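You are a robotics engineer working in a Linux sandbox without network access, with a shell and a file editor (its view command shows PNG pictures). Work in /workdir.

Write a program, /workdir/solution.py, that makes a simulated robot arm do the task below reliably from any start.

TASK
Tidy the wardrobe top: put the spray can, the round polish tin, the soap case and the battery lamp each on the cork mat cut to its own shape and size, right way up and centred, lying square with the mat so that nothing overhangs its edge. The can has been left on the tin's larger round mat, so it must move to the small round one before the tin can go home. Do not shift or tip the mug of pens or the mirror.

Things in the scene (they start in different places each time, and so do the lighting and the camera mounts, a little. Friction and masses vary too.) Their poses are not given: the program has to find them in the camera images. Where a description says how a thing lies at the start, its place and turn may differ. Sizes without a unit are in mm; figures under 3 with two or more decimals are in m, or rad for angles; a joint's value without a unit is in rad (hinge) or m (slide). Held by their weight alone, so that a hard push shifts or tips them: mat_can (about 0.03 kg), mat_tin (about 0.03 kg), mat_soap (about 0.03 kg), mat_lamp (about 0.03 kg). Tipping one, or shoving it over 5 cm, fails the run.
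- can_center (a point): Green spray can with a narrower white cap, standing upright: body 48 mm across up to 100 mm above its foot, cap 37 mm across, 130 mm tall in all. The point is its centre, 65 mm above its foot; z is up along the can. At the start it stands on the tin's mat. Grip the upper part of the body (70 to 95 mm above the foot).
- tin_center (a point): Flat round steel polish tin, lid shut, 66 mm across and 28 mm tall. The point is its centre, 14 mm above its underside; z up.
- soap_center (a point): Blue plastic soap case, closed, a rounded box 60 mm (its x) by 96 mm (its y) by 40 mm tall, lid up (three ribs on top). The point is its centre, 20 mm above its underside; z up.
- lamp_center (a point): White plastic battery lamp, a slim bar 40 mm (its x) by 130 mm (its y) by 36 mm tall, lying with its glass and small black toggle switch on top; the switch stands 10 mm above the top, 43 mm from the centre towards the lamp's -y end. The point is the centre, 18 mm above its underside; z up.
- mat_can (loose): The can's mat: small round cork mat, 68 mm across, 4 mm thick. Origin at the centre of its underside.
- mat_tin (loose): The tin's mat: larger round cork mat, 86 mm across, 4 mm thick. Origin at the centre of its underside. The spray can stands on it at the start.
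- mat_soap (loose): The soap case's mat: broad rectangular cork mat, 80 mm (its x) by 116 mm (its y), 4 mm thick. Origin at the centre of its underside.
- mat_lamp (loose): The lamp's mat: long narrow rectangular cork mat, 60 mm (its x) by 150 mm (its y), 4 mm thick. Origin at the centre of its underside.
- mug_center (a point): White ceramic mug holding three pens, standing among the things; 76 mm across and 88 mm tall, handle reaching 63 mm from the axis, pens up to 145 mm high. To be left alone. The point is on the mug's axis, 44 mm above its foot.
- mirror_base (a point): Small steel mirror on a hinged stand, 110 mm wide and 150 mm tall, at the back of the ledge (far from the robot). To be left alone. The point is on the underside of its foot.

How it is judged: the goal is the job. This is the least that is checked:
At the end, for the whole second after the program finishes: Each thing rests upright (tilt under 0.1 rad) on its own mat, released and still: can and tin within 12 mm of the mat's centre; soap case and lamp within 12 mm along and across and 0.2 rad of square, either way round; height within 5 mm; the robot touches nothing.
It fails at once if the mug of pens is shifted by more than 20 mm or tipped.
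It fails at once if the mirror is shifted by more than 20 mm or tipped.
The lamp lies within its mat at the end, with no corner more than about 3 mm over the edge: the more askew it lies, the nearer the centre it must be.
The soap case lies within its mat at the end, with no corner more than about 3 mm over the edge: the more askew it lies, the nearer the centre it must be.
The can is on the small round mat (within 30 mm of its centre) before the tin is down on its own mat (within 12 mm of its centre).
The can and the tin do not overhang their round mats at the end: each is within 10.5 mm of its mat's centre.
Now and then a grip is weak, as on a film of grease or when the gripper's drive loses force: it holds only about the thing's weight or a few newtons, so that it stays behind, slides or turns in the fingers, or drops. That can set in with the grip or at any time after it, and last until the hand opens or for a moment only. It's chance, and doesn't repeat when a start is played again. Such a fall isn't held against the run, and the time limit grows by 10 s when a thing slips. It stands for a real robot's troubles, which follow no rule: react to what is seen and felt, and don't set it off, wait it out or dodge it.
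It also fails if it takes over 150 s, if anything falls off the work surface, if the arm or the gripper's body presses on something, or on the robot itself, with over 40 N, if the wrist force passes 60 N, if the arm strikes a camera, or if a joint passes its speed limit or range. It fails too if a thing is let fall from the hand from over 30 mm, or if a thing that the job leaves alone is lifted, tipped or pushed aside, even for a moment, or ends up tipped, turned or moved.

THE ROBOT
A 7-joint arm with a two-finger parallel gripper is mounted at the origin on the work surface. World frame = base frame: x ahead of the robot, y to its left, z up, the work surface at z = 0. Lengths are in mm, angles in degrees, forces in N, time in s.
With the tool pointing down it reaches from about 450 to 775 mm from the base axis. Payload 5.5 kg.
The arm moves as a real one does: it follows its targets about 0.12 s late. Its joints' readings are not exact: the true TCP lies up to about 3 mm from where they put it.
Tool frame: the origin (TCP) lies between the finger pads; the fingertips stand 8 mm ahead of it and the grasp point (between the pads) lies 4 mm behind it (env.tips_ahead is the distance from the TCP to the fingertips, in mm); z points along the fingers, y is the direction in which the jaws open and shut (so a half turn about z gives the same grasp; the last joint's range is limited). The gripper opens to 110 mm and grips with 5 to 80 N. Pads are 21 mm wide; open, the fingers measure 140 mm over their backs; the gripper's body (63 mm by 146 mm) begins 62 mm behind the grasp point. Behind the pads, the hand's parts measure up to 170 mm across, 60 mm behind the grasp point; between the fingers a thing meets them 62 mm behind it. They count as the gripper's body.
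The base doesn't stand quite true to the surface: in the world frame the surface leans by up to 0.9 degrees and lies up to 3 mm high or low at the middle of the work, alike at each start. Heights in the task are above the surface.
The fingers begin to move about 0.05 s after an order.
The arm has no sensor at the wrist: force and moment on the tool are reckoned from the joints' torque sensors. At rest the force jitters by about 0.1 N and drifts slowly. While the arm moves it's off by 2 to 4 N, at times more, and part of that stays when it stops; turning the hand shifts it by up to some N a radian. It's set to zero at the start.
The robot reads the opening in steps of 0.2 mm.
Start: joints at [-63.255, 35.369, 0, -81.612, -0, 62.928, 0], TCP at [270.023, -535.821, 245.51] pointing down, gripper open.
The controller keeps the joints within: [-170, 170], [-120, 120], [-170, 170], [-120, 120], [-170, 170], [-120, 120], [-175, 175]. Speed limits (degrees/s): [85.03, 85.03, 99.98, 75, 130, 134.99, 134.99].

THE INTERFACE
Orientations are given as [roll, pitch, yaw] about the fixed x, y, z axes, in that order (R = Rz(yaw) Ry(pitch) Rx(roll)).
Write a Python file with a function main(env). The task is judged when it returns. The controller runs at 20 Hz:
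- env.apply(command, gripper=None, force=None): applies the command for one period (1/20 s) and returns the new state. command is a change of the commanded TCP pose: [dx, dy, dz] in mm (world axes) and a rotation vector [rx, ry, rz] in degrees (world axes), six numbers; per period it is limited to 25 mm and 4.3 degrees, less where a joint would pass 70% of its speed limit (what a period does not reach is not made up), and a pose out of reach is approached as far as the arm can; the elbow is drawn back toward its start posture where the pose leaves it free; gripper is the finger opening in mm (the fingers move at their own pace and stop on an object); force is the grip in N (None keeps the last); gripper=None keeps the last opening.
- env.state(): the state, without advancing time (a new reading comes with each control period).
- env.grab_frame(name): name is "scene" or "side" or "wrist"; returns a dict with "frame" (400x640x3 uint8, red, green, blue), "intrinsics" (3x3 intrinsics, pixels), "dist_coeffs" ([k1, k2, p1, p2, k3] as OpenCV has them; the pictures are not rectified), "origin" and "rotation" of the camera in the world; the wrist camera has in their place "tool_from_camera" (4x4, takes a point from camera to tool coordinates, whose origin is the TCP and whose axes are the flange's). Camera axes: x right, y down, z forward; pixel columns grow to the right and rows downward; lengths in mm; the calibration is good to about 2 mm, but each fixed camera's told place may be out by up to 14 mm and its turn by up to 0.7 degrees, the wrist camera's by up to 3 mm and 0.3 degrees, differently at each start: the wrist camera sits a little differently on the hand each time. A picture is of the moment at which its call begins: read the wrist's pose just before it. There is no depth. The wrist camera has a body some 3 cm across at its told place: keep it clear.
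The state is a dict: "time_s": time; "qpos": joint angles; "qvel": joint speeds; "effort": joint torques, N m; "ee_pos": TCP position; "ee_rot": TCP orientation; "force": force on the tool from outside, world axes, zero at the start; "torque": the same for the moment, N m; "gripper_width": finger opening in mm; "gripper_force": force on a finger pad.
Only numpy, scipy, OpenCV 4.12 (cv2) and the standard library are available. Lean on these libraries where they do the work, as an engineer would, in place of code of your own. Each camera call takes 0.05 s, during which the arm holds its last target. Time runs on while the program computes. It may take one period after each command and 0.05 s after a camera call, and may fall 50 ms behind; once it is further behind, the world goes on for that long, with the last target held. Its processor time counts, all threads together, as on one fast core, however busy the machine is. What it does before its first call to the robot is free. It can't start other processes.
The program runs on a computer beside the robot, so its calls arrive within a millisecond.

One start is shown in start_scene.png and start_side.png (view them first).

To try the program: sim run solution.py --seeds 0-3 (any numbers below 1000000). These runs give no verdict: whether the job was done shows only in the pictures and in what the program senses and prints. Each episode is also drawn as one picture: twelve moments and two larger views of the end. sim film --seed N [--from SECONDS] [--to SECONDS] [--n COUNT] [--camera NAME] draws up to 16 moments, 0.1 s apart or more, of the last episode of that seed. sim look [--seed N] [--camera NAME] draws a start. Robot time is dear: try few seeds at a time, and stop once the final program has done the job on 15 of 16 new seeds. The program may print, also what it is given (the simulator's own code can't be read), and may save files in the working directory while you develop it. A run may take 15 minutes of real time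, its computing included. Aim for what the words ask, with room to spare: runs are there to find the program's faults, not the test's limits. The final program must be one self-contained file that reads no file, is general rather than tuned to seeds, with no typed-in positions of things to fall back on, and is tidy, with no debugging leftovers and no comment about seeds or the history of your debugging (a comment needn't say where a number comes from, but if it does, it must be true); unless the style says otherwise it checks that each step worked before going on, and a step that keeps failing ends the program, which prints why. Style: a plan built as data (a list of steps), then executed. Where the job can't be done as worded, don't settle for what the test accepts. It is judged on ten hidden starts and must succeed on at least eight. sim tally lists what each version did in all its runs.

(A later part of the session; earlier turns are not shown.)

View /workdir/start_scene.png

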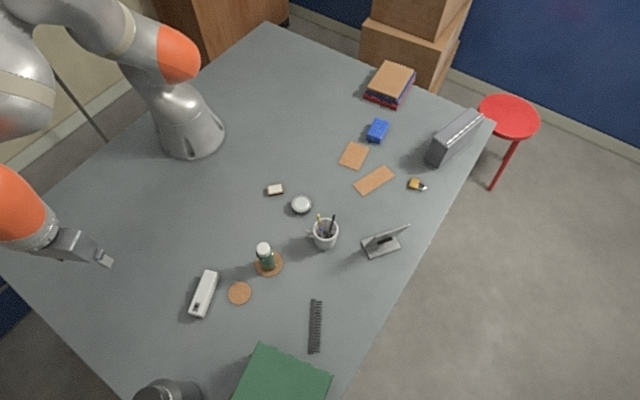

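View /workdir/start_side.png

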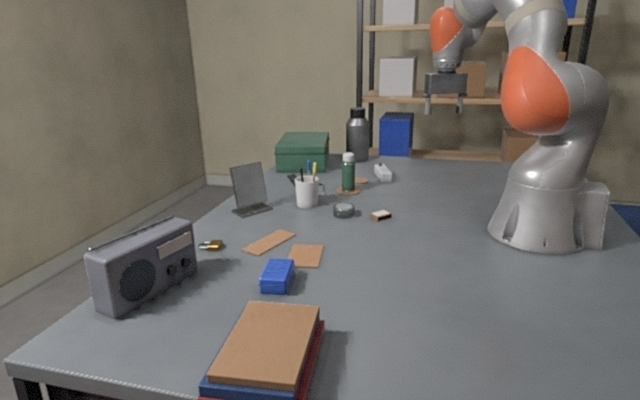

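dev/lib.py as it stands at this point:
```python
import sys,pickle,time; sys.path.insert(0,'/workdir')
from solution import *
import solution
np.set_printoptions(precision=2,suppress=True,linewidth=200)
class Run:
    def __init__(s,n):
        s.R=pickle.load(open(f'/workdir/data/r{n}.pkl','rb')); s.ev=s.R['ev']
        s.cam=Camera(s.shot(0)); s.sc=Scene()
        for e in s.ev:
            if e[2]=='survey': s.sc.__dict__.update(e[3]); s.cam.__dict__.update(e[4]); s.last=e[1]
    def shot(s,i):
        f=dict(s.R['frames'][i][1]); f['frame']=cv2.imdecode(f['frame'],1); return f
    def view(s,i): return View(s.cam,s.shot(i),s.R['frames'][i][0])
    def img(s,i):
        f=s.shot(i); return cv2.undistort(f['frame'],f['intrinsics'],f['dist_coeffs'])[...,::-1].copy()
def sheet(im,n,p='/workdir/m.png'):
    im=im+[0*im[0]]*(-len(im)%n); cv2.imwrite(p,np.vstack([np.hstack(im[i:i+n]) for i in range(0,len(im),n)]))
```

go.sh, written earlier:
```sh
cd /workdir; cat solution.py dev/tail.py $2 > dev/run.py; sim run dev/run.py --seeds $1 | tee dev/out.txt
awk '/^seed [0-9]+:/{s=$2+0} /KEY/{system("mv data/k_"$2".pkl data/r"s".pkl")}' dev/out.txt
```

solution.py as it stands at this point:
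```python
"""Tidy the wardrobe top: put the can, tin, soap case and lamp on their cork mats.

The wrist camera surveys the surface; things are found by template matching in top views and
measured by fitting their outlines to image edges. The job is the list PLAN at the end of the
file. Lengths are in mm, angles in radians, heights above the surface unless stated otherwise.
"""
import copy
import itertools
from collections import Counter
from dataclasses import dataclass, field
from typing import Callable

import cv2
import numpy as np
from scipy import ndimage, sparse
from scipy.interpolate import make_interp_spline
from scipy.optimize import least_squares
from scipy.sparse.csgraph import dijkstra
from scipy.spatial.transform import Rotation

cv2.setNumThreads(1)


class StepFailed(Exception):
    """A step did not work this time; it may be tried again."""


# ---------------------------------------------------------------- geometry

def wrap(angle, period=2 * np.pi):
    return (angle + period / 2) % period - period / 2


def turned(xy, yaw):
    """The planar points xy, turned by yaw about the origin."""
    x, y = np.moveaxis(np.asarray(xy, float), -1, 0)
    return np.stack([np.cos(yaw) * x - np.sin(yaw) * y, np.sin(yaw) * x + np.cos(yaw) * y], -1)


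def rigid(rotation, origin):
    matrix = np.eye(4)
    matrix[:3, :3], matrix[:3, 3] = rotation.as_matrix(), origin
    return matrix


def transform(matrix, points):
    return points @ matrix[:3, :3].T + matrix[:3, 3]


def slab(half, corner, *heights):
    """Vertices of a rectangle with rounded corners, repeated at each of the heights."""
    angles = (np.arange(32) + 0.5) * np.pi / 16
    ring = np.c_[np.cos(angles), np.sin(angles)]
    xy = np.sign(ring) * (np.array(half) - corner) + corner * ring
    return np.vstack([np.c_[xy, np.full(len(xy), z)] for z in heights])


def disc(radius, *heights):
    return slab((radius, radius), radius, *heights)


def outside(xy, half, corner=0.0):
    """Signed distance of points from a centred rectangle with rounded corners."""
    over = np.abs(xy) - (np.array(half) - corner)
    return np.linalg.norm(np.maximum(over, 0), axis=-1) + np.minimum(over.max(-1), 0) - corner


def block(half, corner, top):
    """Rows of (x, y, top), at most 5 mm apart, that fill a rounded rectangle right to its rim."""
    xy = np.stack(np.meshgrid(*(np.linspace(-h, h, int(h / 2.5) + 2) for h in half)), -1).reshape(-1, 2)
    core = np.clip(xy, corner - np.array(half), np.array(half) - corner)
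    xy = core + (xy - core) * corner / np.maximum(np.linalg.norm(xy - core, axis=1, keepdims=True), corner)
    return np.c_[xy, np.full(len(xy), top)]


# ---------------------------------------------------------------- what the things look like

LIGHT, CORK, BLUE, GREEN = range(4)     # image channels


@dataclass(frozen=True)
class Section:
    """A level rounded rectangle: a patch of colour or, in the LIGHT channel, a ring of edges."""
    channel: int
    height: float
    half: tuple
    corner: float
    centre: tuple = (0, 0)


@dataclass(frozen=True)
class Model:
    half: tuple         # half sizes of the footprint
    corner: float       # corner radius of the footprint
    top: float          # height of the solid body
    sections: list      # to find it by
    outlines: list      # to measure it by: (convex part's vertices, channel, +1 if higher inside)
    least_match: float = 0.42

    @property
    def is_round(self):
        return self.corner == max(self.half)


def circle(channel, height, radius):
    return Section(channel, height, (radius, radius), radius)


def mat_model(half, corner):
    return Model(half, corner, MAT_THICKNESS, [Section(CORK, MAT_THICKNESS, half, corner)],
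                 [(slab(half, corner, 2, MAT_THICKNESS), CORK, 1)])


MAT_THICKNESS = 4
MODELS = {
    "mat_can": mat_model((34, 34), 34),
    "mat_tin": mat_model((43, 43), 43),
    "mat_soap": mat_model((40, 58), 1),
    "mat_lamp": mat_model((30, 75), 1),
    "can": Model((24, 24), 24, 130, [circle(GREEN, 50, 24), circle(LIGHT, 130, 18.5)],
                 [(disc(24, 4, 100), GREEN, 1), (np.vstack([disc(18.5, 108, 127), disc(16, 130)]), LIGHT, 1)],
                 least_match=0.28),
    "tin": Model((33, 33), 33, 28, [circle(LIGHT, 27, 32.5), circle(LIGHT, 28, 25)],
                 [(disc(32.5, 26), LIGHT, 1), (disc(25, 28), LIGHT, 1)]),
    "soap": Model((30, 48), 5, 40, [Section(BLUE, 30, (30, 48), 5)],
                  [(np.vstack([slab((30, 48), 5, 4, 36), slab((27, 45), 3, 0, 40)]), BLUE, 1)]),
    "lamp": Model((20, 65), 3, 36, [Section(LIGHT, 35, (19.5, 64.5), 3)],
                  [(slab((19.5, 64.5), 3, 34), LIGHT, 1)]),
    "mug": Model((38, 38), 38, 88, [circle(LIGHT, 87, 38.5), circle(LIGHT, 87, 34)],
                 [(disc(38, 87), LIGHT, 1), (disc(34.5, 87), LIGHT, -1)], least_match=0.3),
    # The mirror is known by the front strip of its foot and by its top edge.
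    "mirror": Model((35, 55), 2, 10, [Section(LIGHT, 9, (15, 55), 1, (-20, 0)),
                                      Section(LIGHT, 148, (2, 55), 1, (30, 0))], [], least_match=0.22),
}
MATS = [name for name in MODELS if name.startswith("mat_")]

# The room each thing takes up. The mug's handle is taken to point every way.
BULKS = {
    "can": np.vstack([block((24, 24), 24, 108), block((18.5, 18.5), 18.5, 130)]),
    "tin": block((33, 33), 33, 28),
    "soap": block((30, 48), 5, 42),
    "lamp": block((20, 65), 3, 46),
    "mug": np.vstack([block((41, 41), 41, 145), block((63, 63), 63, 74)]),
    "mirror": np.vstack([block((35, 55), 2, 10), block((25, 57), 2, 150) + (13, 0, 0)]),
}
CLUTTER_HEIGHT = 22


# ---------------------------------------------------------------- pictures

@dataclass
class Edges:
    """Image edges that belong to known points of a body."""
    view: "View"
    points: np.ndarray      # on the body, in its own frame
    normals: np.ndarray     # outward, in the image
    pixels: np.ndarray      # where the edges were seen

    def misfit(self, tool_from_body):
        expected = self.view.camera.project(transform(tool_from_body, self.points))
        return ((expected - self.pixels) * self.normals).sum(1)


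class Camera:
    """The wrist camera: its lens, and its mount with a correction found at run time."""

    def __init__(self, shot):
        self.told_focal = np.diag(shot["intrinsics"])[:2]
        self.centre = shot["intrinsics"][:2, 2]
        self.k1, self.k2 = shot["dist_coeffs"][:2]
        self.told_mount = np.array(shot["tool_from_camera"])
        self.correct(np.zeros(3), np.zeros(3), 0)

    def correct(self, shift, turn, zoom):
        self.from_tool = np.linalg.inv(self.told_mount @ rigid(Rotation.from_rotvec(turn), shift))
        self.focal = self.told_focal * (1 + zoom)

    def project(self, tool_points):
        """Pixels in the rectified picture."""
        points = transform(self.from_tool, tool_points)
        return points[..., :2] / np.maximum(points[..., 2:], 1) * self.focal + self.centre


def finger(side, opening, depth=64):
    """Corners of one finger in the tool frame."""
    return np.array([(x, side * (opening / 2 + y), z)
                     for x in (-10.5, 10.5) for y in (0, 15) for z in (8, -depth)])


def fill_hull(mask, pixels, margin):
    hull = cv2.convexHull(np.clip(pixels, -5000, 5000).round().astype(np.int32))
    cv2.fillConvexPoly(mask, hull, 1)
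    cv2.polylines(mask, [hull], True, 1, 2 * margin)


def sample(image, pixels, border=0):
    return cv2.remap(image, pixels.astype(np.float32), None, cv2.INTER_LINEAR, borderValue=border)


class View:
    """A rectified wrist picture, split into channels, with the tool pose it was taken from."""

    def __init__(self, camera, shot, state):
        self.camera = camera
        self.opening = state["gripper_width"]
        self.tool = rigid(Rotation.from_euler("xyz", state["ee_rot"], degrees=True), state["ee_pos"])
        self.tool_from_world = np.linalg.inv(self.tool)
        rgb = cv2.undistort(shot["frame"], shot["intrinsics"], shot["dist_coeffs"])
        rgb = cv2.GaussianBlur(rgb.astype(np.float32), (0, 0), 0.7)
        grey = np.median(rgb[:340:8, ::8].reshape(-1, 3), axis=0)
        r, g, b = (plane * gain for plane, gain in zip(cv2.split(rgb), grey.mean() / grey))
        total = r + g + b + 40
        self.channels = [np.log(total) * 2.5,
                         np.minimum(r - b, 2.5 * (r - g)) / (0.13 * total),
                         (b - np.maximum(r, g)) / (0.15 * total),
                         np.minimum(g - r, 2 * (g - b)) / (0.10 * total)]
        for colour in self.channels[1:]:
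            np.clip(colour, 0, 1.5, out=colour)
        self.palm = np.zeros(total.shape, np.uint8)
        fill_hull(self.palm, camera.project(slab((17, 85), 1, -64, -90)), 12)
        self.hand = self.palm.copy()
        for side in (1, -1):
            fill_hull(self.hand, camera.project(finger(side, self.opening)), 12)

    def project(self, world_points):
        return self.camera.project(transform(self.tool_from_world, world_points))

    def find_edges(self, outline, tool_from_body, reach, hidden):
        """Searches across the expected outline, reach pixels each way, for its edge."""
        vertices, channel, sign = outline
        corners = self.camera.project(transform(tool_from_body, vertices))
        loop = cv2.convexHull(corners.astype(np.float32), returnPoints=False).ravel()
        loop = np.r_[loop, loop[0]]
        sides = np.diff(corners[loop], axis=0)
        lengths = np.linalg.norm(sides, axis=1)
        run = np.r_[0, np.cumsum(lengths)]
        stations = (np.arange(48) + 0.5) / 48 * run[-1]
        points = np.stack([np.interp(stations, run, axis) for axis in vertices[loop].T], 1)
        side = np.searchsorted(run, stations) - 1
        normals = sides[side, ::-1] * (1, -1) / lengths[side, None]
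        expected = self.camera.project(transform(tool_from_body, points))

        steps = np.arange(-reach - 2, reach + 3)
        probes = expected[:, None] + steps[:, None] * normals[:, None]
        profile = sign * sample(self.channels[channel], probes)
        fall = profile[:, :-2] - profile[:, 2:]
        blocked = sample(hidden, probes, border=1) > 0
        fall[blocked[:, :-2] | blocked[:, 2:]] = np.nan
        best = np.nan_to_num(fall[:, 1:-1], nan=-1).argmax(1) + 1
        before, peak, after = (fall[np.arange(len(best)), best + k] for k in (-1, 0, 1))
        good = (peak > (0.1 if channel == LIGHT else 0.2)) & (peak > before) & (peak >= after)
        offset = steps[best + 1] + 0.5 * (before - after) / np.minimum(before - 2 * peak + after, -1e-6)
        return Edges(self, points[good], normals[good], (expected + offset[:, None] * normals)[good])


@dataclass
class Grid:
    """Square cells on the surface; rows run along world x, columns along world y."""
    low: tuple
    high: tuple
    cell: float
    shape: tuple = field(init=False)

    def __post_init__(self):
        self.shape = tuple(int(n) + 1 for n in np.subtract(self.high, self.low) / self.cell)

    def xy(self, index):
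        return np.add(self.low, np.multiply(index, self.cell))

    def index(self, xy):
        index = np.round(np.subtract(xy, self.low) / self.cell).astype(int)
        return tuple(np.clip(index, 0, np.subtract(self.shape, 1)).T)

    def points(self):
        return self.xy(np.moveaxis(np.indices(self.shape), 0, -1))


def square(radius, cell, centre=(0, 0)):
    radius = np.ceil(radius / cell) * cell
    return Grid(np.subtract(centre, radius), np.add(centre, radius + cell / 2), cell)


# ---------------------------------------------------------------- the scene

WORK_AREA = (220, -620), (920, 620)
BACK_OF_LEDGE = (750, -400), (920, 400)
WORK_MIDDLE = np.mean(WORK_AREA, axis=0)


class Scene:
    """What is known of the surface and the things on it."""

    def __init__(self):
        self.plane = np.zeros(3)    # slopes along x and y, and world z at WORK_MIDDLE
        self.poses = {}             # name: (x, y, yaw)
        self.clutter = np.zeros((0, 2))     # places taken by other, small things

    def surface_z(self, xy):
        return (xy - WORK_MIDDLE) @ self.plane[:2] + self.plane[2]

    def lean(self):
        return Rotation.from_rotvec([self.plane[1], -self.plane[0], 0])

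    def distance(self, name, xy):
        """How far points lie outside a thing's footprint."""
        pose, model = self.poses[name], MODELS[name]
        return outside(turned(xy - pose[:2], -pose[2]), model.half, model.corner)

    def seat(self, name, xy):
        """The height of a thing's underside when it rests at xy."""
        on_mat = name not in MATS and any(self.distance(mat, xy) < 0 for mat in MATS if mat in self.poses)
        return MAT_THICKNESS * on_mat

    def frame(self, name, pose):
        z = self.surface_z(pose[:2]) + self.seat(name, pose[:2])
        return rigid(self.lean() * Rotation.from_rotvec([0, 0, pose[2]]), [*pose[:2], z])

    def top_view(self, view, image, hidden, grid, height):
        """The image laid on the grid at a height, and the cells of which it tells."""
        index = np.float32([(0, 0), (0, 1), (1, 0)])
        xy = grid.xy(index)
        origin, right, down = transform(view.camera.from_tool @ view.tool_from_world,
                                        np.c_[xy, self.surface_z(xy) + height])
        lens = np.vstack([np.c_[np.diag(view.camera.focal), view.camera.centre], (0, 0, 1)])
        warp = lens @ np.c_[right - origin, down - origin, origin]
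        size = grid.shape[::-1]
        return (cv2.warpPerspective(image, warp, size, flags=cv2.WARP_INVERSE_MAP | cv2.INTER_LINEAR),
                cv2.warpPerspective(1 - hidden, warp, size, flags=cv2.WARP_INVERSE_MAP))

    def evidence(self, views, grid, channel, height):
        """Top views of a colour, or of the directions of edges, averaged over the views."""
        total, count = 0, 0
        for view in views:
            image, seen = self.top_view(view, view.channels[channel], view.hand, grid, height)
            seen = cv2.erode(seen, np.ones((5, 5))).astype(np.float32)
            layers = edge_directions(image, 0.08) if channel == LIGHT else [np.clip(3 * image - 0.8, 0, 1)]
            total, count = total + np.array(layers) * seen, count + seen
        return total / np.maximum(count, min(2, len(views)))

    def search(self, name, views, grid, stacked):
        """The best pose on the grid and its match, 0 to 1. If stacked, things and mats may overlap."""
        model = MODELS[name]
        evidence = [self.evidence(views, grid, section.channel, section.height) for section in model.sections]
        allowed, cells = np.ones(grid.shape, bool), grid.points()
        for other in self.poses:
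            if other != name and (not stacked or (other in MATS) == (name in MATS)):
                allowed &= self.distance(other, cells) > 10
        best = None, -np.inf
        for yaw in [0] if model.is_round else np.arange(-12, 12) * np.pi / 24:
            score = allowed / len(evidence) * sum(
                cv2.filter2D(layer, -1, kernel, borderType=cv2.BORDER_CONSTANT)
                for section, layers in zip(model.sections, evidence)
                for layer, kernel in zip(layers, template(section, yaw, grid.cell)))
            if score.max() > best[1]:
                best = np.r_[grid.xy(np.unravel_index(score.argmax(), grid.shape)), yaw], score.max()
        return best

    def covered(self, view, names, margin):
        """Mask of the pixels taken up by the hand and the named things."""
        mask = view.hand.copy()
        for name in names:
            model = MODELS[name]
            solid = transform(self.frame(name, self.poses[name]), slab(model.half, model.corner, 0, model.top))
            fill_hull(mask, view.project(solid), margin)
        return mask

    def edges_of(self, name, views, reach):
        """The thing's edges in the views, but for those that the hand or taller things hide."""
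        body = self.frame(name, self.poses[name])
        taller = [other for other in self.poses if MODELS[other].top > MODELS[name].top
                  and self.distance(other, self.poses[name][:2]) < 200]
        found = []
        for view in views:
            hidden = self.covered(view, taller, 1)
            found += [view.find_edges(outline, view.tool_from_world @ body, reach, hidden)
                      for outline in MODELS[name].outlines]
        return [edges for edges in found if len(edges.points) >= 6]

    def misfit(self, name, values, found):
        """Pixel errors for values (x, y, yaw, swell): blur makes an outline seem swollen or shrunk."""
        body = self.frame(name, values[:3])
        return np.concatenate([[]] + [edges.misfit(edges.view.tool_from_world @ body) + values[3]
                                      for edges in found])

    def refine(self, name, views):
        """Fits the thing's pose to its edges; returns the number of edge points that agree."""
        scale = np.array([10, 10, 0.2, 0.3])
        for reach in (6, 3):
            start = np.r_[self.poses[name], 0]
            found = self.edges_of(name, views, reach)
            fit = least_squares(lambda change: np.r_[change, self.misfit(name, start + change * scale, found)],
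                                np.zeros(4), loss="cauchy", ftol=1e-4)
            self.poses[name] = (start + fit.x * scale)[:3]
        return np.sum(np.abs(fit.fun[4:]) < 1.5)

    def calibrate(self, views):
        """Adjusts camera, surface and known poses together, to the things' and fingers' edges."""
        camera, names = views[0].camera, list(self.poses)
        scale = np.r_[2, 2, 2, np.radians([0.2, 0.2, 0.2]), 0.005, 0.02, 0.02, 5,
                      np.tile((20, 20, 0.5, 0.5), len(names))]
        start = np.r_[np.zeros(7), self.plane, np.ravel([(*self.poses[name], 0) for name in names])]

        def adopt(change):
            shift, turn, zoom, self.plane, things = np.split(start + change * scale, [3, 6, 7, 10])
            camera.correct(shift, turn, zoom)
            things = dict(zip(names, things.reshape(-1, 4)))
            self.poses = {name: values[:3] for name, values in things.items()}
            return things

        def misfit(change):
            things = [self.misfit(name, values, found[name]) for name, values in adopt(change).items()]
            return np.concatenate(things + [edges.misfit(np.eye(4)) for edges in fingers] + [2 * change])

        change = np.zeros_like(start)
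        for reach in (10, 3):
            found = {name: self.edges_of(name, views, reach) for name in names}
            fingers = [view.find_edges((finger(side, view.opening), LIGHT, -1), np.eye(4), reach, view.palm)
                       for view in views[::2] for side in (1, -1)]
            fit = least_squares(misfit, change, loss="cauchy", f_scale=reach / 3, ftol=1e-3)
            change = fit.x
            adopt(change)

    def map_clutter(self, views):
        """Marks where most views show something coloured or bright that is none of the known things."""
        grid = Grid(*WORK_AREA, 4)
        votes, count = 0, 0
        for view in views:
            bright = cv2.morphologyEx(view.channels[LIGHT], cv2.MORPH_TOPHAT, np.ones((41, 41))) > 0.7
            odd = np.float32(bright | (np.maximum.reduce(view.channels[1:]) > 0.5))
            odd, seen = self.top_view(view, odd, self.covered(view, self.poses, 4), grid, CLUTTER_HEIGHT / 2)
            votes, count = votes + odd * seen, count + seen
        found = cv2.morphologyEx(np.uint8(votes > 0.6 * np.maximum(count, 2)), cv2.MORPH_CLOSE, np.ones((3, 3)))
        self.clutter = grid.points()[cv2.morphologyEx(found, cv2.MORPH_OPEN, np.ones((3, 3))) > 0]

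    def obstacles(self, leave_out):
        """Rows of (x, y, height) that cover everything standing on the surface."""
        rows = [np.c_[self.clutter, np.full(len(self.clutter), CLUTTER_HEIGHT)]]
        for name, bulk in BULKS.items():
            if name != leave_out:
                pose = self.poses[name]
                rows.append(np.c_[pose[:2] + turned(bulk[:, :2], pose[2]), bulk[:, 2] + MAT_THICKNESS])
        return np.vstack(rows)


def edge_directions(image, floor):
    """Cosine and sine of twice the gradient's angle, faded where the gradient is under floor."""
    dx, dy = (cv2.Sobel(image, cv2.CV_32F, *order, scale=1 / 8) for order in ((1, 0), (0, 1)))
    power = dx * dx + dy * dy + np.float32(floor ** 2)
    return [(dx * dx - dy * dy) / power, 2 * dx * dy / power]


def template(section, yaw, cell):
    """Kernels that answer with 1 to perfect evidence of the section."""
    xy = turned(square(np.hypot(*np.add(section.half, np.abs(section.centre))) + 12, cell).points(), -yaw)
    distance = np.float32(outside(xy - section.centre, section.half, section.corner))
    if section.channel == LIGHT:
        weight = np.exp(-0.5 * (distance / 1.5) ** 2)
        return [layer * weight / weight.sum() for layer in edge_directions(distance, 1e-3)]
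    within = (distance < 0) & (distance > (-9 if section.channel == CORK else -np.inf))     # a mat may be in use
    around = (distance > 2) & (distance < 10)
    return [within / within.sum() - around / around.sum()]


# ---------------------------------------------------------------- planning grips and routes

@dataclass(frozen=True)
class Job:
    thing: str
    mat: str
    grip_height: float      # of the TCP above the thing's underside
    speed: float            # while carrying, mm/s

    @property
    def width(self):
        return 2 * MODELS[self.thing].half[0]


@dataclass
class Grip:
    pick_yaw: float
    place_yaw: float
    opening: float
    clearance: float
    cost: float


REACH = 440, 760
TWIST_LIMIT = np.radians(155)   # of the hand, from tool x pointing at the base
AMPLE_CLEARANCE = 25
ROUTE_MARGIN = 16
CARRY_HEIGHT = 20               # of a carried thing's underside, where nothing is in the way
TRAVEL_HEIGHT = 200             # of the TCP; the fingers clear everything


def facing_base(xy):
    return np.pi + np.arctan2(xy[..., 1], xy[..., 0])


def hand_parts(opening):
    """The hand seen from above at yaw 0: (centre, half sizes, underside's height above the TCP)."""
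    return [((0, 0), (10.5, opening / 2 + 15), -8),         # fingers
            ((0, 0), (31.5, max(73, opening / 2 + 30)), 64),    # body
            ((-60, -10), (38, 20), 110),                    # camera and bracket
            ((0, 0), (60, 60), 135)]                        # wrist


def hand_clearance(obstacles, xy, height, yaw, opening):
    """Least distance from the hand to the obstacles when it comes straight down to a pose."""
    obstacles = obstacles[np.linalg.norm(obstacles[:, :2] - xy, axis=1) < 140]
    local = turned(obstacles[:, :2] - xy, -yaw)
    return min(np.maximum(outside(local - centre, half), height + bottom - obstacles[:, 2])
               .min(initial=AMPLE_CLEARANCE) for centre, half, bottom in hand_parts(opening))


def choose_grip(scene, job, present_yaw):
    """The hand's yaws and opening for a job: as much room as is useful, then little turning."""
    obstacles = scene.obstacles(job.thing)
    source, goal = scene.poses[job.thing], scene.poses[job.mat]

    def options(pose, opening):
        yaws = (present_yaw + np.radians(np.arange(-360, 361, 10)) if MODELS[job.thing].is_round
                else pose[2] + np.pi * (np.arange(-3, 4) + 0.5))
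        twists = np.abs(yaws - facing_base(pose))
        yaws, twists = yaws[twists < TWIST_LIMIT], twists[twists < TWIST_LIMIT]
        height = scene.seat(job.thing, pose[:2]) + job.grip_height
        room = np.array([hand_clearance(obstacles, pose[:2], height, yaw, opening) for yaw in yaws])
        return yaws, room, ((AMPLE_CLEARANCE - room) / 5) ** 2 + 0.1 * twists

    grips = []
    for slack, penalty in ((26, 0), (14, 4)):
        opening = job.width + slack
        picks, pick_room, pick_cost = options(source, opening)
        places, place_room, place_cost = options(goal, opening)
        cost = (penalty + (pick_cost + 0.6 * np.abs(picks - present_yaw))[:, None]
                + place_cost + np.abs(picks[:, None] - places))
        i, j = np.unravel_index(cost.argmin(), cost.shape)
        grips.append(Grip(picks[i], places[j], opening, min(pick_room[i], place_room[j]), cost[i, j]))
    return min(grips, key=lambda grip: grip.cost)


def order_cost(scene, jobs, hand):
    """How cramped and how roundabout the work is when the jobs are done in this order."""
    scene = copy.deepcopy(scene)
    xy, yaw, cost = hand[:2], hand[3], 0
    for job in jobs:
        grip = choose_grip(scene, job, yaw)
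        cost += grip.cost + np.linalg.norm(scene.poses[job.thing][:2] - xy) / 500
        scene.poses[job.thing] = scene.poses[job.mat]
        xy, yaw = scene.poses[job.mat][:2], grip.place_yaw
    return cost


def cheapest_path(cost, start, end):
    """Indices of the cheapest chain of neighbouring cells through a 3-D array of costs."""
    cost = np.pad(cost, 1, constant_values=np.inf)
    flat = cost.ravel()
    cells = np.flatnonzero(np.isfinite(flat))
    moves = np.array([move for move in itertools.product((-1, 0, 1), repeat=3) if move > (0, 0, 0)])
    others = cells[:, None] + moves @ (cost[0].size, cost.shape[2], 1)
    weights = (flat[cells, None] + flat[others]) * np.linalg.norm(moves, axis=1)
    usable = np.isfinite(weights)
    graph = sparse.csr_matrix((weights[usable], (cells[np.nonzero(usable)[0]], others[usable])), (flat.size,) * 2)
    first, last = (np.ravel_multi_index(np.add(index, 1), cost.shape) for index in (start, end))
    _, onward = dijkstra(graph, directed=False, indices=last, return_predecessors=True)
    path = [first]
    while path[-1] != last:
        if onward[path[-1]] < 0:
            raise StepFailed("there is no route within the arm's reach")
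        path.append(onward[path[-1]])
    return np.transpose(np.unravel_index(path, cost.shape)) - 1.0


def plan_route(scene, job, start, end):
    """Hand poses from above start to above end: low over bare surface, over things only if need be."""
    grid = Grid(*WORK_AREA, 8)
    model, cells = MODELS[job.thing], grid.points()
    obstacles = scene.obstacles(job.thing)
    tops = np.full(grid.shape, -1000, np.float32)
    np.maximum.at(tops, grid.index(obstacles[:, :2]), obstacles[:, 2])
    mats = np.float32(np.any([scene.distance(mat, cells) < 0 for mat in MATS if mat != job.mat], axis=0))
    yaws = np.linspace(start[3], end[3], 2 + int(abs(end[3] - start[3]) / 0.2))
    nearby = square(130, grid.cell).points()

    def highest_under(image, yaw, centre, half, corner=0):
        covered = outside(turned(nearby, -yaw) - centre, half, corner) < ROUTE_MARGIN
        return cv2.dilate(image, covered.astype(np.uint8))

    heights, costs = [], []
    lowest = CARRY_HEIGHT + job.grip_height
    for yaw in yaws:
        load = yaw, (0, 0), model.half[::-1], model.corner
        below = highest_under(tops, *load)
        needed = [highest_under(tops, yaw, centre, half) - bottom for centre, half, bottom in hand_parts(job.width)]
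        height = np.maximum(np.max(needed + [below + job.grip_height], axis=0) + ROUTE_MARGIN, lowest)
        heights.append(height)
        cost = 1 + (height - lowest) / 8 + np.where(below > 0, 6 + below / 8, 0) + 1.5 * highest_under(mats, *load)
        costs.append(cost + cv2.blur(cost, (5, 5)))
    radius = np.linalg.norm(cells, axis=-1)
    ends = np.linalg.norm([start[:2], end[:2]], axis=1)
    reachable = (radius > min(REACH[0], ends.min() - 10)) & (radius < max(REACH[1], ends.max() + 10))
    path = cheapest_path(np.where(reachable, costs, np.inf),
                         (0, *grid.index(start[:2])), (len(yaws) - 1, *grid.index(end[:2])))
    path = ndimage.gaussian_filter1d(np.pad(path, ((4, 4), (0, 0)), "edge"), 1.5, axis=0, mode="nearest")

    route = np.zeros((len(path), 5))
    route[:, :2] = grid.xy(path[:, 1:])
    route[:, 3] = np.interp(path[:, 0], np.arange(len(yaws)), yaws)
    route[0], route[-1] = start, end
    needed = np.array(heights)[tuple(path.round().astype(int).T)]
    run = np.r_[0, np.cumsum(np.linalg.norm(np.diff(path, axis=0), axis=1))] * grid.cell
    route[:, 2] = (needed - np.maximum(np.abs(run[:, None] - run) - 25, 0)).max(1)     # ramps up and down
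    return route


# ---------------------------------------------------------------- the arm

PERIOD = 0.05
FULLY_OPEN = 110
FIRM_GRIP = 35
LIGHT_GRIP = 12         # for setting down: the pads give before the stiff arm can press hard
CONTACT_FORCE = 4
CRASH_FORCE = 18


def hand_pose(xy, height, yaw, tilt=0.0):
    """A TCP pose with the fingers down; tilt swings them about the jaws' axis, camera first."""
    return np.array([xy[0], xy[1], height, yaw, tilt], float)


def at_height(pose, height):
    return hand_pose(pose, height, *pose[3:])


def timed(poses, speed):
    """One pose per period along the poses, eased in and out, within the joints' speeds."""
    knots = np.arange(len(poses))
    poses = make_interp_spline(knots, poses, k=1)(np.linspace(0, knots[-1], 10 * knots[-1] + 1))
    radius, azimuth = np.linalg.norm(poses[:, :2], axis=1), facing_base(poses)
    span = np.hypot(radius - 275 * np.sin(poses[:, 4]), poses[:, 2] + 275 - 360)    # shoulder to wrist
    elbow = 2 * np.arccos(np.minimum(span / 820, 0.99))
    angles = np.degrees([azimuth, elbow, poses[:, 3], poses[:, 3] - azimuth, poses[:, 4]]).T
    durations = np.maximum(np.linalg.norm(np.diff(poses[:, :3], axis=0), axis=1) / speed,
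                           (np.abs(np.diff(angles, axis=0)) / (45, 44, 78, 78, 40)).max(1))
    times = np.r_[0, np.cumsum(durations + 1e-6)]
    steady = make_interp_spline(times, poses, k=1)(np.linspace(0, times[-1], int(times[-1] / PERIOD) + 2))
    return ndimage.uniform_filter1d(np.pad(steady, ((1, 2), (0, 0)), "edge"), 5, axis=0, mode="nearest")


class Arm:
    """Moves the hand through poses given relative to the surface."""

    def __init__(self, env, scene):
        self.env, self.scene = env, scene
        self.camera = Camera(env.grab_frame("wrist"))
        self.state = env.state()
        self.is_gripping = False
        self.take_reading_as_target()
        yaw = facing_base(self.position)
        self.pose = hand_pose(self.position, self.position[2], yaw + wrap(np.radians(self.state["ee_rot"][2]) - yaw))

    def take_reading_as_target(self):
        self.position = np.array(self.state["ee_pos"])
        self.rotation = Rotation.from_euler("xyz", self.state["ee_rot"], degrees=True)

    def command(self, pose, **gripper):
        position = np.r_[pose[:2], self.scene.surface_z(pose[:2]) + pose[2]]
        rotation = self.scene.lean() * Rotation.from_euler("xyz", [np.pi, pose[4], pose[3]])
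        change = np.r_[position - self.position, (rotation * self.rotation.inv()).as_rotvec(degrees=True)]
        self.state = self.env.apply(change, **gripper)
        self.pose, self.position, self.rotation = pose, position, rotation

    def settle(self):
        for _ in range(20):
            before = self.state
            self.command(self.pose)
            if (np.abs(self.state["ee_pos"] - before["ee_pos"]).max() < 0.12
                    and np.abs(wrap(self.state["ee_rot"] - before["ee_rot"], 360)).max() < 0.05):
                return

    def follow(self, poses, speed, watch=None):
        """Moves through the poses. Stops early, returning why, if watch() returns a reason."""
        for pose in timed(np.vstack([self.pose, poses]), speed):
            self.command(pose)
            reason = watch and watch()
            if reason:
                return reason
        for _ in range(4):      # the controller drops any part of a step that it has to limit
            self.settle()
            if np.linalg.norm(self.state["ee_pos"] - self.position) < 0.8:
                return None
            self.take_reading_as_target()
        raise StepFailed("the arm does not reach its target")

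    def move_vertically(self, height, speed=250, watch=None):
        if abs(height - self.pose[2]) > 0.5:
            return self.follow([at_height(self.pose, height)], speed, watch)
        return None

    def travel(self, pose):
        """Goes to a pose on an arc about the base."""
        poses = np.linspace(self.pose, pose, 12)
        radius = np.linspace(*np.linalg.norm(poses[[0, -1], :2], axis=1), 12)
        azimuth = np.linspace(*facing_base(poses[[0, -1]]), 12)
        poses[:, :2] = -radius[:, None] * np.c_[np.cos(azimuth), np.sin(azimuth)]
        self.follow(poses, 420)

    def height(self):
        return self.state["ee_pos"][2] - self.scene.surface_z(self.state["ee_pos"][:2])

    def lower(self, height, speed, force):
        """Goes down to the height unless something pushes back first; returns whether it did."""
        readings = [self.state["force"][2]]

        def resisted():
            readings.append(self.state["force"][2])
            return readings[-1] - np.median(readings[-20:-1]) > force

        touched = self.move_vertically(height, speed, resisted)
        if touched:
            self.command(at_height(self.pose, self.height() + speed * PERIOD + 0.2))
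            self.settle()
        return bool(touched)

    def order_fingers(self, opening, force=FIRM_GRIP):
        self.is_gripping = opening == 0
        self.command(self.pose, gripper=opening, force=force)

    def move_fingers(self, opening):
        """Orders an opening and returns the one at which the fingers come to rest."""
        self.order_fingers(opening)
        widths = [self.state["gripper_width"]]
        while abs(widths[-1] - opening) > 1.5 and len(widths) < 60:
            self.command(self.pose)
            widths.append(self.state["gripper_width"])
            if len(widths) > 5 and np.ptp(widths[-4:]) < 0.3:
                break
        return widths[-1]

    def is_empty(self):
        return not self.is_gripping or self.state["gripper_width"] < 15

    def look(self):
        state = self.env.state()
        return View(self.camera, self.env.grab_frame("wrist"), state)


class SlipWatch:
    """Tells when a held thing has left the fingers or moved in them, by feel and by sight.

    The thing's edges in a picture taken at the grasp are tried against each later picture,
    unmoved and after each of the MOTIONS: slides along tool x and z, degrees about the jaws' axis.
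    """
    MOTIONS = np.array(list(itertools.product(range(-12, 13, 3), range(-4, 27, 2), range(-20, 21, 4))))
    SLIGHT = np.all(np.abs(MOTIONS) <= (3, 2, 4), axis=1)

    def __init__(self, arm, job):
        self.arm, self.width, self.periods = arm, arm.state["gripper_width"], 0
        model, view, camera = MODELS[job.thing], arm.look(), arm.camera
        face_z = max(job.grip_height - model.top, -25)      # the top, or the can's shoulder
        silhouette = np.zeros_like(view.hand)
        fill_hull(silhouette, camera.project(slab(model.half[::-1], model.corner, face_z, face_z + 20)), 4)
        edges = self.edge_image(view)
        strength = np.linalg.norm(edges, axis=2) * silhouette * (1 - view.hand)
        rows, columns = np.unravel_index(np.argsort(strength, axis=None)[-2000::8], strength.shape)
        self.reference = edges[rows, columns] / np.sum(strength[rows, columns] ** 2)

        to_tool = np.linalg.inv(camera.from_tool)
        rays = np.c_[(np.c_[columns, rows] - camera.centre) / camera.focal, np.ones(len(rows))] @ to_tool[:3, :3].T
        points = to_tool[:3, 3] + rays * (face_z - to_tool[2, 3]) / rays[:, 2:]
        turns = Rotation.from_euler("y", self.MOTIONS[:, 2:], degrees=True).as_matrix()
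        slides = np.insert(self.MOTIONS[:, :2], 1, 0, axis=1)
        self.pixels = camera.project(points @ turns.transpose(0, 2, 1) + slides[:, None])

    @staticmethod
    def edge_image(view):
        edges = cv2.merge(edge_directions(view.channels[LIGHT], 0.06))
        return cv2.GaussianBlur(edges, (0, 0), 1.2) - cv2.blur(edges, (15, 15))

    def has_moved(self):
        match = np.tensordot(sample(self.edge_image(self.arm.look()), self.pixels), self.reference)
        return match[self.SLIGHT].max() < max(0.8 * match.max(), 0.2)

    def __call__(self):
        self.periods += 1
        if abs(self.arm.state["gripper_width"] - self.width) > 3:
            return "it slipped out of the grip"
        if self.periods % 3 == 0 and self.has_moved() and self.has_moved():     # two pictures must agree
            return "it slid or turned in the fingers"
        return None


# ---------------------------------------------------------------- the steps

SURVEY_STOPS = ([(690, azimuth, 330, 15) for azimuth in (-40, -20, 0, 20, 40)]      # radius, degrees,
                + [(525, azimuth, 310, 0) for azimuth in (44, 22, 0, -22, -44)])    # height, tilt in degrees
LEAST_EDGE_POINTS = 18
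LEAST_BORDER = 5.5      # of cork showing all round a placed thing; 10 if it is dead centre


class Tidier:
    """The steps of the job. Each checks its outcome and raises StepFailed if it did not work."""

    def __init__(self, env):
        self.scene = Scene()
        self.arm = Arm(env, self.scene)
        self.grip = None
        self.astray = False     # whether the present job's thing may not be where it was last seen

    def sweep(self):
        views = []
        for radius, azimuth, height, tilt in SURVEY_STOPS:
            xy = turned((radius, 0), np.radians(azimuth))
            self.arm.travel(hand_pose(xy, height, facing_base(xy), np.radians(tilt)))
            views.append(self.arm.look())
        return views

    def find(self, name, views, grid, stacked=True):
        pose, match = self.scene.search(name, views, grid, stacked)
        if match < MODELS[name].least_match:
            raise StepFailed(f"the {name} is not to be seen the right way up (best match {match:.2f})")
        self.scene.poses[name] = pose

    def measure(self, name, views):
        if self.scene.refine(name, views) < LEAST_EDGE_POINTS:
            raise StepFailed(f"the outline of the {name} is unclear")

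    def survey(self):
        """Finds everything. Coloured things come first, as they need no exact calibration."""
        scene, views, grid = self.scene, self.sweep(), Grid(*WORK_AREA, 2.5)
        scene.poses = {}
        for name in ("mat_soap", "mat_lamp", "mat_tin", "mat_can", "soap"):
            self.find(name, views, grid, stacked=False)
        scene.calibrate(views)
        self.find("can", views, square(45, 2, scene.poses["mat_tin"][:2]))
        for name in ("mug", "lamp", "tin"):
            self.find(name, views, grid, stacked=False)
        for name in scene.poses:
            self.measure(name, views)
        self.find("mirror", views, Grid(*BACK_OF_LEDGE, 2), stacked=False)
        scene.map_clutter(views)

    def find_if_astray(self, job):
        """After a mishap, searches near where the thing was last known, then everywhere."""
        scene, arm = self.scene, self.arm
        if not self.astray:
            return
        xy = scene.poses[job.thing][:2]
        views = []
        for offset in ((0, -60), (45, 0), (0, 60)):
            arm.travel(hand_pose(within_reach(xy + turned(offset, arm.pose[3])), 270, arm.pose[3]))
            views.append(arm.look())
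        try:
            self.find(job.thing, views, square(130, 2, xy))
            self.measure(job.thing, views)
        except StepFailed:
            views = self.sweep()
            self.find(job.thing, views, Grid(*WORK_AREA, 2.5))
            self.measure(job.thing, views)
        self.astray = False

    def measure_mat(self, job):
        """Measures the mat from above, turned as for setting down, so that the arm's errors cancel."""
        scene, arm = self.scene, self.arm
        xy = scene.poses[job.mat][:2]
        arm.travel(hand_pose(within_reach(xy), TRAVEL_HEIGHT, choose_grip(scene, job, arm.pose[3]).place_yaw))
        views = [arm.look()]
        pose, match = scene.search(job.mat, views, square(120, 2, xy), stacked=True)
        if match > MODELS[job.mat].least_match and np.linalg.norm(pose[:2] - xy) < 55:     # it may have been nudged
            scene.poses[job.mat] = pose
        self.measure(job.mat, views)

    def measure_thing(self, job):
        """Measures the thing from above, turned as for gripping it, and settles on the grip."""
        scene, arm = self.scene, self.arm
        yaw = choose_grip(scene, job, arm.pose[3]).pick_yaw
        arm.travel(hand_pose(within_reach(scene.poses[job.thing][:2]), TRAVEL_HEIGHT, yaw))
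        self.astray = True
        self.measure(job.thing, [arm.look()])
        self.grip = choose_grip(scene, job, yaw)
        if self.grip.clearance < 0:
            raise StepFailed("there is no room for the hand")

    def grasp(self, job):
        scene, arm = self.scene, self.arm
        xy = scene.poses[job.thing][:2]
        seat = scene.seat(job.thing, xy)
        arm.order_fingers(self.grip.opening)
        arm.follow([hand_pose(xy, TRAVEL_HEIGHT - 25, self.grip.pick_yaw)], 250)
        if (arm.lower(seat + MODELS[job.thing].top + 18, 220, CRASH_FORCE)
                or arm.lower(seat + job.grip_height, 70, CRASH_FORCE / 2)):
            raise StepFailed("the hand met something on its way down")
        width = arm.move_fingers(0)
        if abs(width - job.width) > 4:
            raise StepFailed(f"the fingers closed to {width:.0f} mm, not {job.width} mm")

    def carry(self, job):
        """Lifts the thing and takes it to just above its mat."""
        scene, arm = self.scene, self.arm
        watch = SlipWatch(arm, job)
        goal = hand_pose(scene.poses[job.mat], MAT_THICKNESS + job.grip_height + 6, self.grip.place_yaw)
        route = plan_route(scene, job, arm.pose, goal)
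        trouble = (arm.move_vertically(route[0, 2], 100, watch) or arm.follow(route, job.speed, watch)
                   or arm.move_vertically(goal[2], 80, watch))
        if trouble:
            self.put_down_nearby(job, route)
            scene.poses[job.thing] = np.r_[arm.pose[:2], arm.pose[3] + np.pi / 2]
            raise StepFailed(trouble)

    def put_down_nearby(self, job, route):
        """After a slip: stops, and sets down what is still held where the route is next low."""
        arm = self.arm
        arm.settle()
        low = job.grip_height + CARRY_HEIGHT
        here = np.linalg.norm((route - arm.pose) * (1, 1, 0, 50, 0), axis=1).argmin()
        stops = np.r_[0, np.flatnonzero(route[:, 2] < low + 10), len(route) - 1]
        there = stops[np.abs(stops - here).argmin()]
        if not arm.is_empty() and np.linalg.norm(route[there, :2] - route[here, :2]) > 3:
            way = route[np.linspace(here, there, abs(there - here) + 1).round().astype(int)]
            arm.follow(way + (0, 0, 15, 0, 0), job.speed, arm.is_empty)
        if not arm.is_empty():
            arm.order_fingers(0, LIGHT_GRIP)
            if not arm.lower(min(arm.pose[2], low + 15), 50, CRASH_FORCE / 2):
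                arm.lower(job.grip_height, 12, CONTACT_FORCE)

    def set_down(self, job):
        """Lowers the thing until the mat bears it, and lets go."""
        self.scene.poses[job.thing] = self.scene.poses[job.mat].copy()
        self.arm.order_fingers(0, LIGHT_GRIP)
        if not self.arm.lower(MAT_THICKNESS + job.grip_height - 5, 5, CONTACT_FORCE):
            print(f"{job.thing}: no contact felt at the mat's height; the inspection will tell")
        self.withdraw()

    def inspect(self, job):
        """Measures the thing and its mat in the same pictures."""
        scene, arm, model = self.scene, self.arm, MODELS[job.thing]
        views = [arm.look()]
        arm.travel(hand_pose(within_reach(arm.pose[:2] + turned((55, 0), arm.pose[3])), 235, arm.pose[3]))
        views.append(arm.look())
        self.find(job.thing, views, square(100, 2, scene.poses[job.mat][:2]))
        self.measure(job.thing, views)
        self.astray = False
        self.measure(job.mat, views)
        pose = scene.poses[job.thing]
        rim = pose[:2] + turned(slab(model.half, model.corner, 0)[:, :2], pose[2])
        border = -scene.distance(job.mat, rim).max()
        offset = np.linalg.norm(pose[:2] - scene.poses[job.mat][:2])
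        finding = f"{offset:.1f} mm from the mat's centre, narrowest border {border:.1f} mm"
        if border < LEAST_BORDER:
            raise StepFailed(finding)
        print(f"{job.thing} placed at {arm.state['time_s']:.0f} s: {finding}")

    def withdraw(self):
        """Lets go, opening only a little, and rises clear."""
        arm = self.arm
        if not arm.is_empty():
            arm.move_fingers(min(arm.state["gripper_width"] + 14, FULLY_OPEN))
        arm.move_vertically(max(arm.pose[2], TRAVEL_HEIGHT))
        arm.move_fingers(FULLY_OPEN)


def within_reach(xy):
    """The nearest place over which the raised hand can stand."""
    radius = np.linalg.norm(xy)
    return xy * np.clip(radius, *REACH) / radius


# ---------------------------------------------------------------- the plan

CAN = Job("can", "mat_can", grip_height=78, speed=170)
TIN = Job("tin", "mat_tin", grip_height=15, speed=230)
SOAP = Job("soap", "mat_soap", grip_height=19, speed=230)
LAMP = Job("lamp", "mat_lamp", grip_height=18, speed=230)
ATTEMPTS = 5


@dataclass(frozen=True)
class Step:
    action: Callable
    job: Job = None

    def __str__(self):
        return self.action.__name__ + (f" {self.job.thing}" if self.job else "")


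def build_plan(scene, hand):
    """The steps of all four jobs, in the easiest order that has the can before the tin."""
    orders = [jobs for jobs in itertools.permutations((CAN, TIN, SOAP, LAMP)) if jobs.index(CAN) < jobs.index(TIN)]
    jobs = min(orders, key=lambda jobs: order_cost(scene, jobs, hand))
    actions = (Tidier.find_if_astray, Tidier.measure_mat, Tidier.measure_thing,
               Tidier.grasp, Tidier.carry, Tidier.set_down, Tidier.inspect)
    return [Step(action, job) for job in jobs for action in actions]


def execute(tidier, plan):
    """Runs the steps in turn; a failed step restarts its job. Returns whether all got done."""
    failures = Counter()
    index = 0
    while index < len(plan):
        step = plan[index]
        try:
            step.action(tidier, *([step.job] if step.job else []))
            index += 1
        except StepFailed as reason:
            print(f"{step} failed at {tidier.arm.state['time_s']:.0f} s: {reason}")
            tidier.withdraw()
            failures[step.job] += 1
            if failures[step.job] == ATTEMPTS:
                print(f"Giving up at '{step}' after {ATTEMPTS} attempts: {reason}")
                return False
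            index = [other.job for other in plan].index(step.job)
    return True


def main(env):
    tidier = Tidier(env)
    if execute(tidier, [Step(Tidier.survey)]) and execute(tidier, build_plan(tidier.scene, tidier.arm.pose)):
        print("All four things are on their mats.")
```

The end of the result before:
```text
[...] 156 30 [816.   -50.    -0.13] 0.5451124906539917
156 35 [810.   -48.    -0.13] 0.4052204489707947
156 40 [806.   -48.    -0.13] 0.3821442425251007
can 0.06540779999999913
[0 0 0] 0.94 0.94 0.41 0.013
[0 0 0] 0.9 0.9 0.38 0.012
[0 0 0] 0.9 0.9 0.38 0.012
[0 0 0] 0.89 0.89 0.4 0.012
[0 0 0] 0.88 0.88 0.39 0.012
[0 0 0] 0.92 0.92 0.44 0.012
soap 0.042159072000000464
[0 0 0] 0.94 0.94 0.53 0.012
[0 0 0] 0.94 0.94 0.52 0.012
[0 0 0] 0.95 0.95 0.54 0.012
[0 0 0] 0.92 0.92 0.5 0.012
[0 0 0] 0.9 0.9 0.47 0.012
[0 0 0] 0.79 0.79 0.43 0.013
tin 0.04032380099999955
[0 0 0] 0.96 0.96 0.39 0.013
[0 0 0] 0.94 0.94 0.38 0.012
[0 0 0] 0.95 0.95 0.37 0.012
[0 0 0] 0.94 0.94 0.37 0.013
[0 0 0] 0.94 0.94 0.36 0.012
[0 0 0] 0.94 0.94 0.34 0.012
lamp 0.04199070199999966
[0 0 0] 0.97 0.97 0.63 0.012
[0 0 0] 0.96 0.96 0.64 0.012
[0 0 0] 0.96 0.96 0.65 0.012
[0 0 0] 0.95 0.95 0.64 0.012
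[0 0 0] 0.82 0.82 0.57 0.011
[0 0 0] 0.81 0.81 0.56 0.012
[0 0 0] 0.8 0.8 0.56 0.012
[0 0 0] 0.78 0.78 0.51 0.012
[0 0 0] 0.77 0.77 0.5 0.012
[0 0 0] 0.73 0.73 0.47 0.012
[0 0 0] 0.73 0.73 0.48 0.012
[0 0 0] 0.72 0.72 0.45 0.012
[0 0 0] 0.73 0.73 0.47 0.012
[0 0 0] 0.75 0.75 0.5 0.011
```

```bash
cd /workdir; sed -i 's/Section(LIGHT, 148, (2, 55), 1, (30, 0))/Section(LIGHT, 148, (2, 55), 1, (26, 0))/' solution.py; cat > dev/sum.py <<'E'
from lib import *
im=[]
for n in sys.argv[1:]:
    r=Run(n); ts=[e[0] for e in r.ev if e[2]=='survey'][-1]
    print('seed',n,'match',{e[3]:e[5] for e in r.ev if e[2]=='search' and e[0]<=ts})
    print('   later',[(e[3],e[5]) for e in r.ev if e[2] in('search','refine') and e[0]>ts and (e[5]<.55 or 1<e[5]<40)])
    print('   clear',[(e[3],int(e[4][2]),int(e[4][3])) for e in r.ev if e[2]=='measure_thing'],'contact',[round(e[5]-e[3][0]-5,1) for e in r.ev if e[2]=='lower' and e[3][1]==5],'minslip',min(e[5] for e in r.ev if e[2]=='slip'),'resync',sum(e[2].startswith('take') for e in r.ev)-1)
    g=Grid(*WORK_AREA,2); T=[]
    for i in range(r.last-len(SURVEY_STOPS)+1,r.last+1):
        v=r.view(i); m,s=r.sc.top_view(v,r.img(i),v.hand,g,10); T.append(np.where(s[...,None]>0,m,np.nan))
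    import warnings; warnings.simplefilter('ignore')
    m=np.nan_to_num(np.nanmedian(T,0)).astype('u1')
    for p in r.sc.clutter: m[g.index(p)]=(0,0,255)
    for k,p in r.sc.poses.items():
        q=p[:2]+turned(slab(MODELS[k].half,MODELS[k].corner,0)[:,:2],p[2]); cv2.polylines(m,[np.int32(g.index(q))[::-1].T.copy()],True,(0,255,255))
    for e in r.ev:
        if e[2]=='plan_route':
            h=e[4][:,2]-{j.thing:j.grip_height for j in(CAN,TIN,SOAP,LAMP)}[e[3]]; print('   route',e[3],int(h.max()),end='')
            for p,z in zip(e[4],h): cv2.circle(m,tuple(map(int,g.index(p[:2])))[::-1],2,(0,255,0) if z<30 else (0,160,255) if z<70 else (255,0,255),-1)
    print(); m=m[::-1,::-1].copy(); cv2.putText(m,n,(5,25),0,1,(255,255,255),2); im.append(m)
sheet(im,min(3,len(im)) if len(im)!=4 else 2)
E
bash dev/go.sh 3-6; python3 dev/sum.py 3 4 5 6
```

View /workdir/m.png

```text
seed 3: ran (98.57 s, 3.62 s of it while the program computed)
  peaks (forces smoothed over 0.04 s; joint_speed as a share of its limit): {'wrist_N': 11.26, 'joint_speed': 0.55}
  printed:
    carry can failed at 22 s: it slid or turned in the fingers
    carry can failed at 33 s: it slid or turned in the fingers
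    can placed at 52 s: 0.9 mm from the mat's centre, narrowest border 9.1 mm
    tin placed at 67 s: 0.5 mm from the mat's centre, narrowest border 9.5 mm
    soap placed at 83 s: 0.9 mm from the mat's centre, narrowest border 9.1 mm
    lamp placed at 97 s: 1.5 mm from the mat's centre, narrowest border 8.4 mm
    All four things are on their mats.
    KEY 55607
seed 4: ran (80.96 s, 3.21 s of it while the program computed)
  peaks (forces smoothed over 0.04 s; joint_speed as a share of its limit): {'wrist_N': 19.42, 'joint_speed': 0.57}
  printed:
    lamp placed at 33 s: 0.5 mm from the mat's centre, narrowest border 9.5 mm
    can placed at 52 s: 1.3 mm from the mat's centre, narrowest border 8.7 mm
    soap placed at 64 s: 0.4 mm from the mat's centre, narrowest border 9.6 mm
    tin placed at 79 s: 0.7 mm from the mat's centre, narrowest border 9.3 mm
    All four things are on their mats.
    KEY 81162
seed 5: ran (73.38 s, 3.28 s of it while the program computed)
  peaks (forces smoothed over 0.04 s; joint_speed as a share of its limit): {'wrist_N': 18.69, 'joint_speed': 0.59}
  printed:
    soap placed at 28 s: 2.2 mm from the mat's centre, narrowest border 7.7 mm
    can placed at 42 s: 0.8 mm from the mat's centre, narrowest border 9.2 mm
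    lamp placed at 59 s: 1.5 mm from the mat's centre, narrowest border 8.5 mm
    tin placed at 72 s: 0.4 mm from the mat's centre, narrowest border 9.6 mm
    All four things are on their mats.
    KEY 44880
seed 6: ran (81.0 s, 3.1 s of it while the program computed)
  peaks (forces smoothed over 0.04 s; joint_speed as a share of its limit): {'wrist_N': 13.04, 'joint_speed': 0.59}
  printed:
    lamp placed at 29 s: 1.7 mm from the mat's centre, narrowest border 8.4 mm
    can: no contact felt at the mat's height; the inspection will tell
    can placed at 44 s: 0.6 mm from the mat's centre, narrowest border 9.4 mm
    tin placed at 56 s: 0.9 mm from the mat's centre, narrowest border 9.1 mm
    soap placed at 79 s: 0.9 mm from the mat's centre, narrowest border 9.1 mm
    All four things are on their mats.
    KEY 53501
seed 3 drawn, picture: /workdir/pics/film_13_3.png
seed 4 drawn, picture: /workdir/pics/film_13_4.png
seed 5 drawn, picture: /workdir/pics/film_13_5.png
seed 6 drawn, picture: /workdir/pics/film_13_6.png
4 run
seed 3 match {'mat_soap': 0.9, 'mat_lamp': 0.82, 'mat_tin': 0.68, 'mat_can': 0.87, 'soap': 0.77, 'can': 0.36, 'mug': 0.56, 'lamp': 0.9, 'tin': 0.7, 'mirror': 0.6}
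   later [('can', 0.47), ('can', 0.47), ('can', 0.47)]
   clear [('can', 74, 25), ('can', 74, 25), ('can', 74, 25), ('tin', 92, 20), ('soap', 86, 25), ('lamp', 66, 25)] contact [0.4, 0.0, 0.9, -0.5] minslip 0.1 resync 0
   route can 20   route can 20   route can 20   route tin 55   route soap 20   route lamp 20
seed 4 match {'mat_soap': 0.94, 'mat_lamp': 0.94, 'mat_tin': 0.73, 'mat_can': 0.92, 'soap': 0.9, 'can': 0.43, 'mug': 0.58, 'lamp': 0.84, 'tin': 0.68, 'mirror': 0.54}
   later [('can', 0.42), ('soap', 38)]
   clear [('lamp', 66, 25), ('can', 74, 25), ('soap', 86, 25), ('tin', 92, 25)] contact [0.3, -0.3, 1.2, 0.5] minslip 0.64 resync 0
   route lamp 20   route can 20   route soap 20   route tin 20
seed 5 match {'mat_soap': 0.89, 'mat_lamp': 0.82, 'mat_tin': 0.67, 'mat_can': 0.86, 'soap': 0.85, 'can': 0.5, 'mug': 0.59, 'lamp': 0.69, 'tin': 0.68, 'mirror': 0.58}
   later [('can', 0.48)]
   clear [('soap', 86, 5), ('can', 74, 25), ('lamp', 66, 25), ('tin', 92, 25)] contact [0.7, -0.2, 2.0, -0.1] minslip 0.7 resync 0
   route soap 20   route can 20   route lamp 68   route tin 20
seed 6 match {'mat_soap': 0.68, 'mat_lamp': 0.89, 'mat_tin': 0.67, 'mat_can': 0.88, 'soap': 0.81, 'can': 0.48, 'mug': 0.61, 'lamp': 0.91, 'tin': 0.69, 'mirror': 0.58}
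   later [('can', 0.45)]
   clear [('lamp', 66, 25), ('can', 74, 25), ('tin', 92, 25), ('soap', 86, 17)] contact [0.3, -4.9, 0.0, 1.0] minslip 0.67 resync 0
   route lamp 20   route can 20   route tin 20   route soap 94
```

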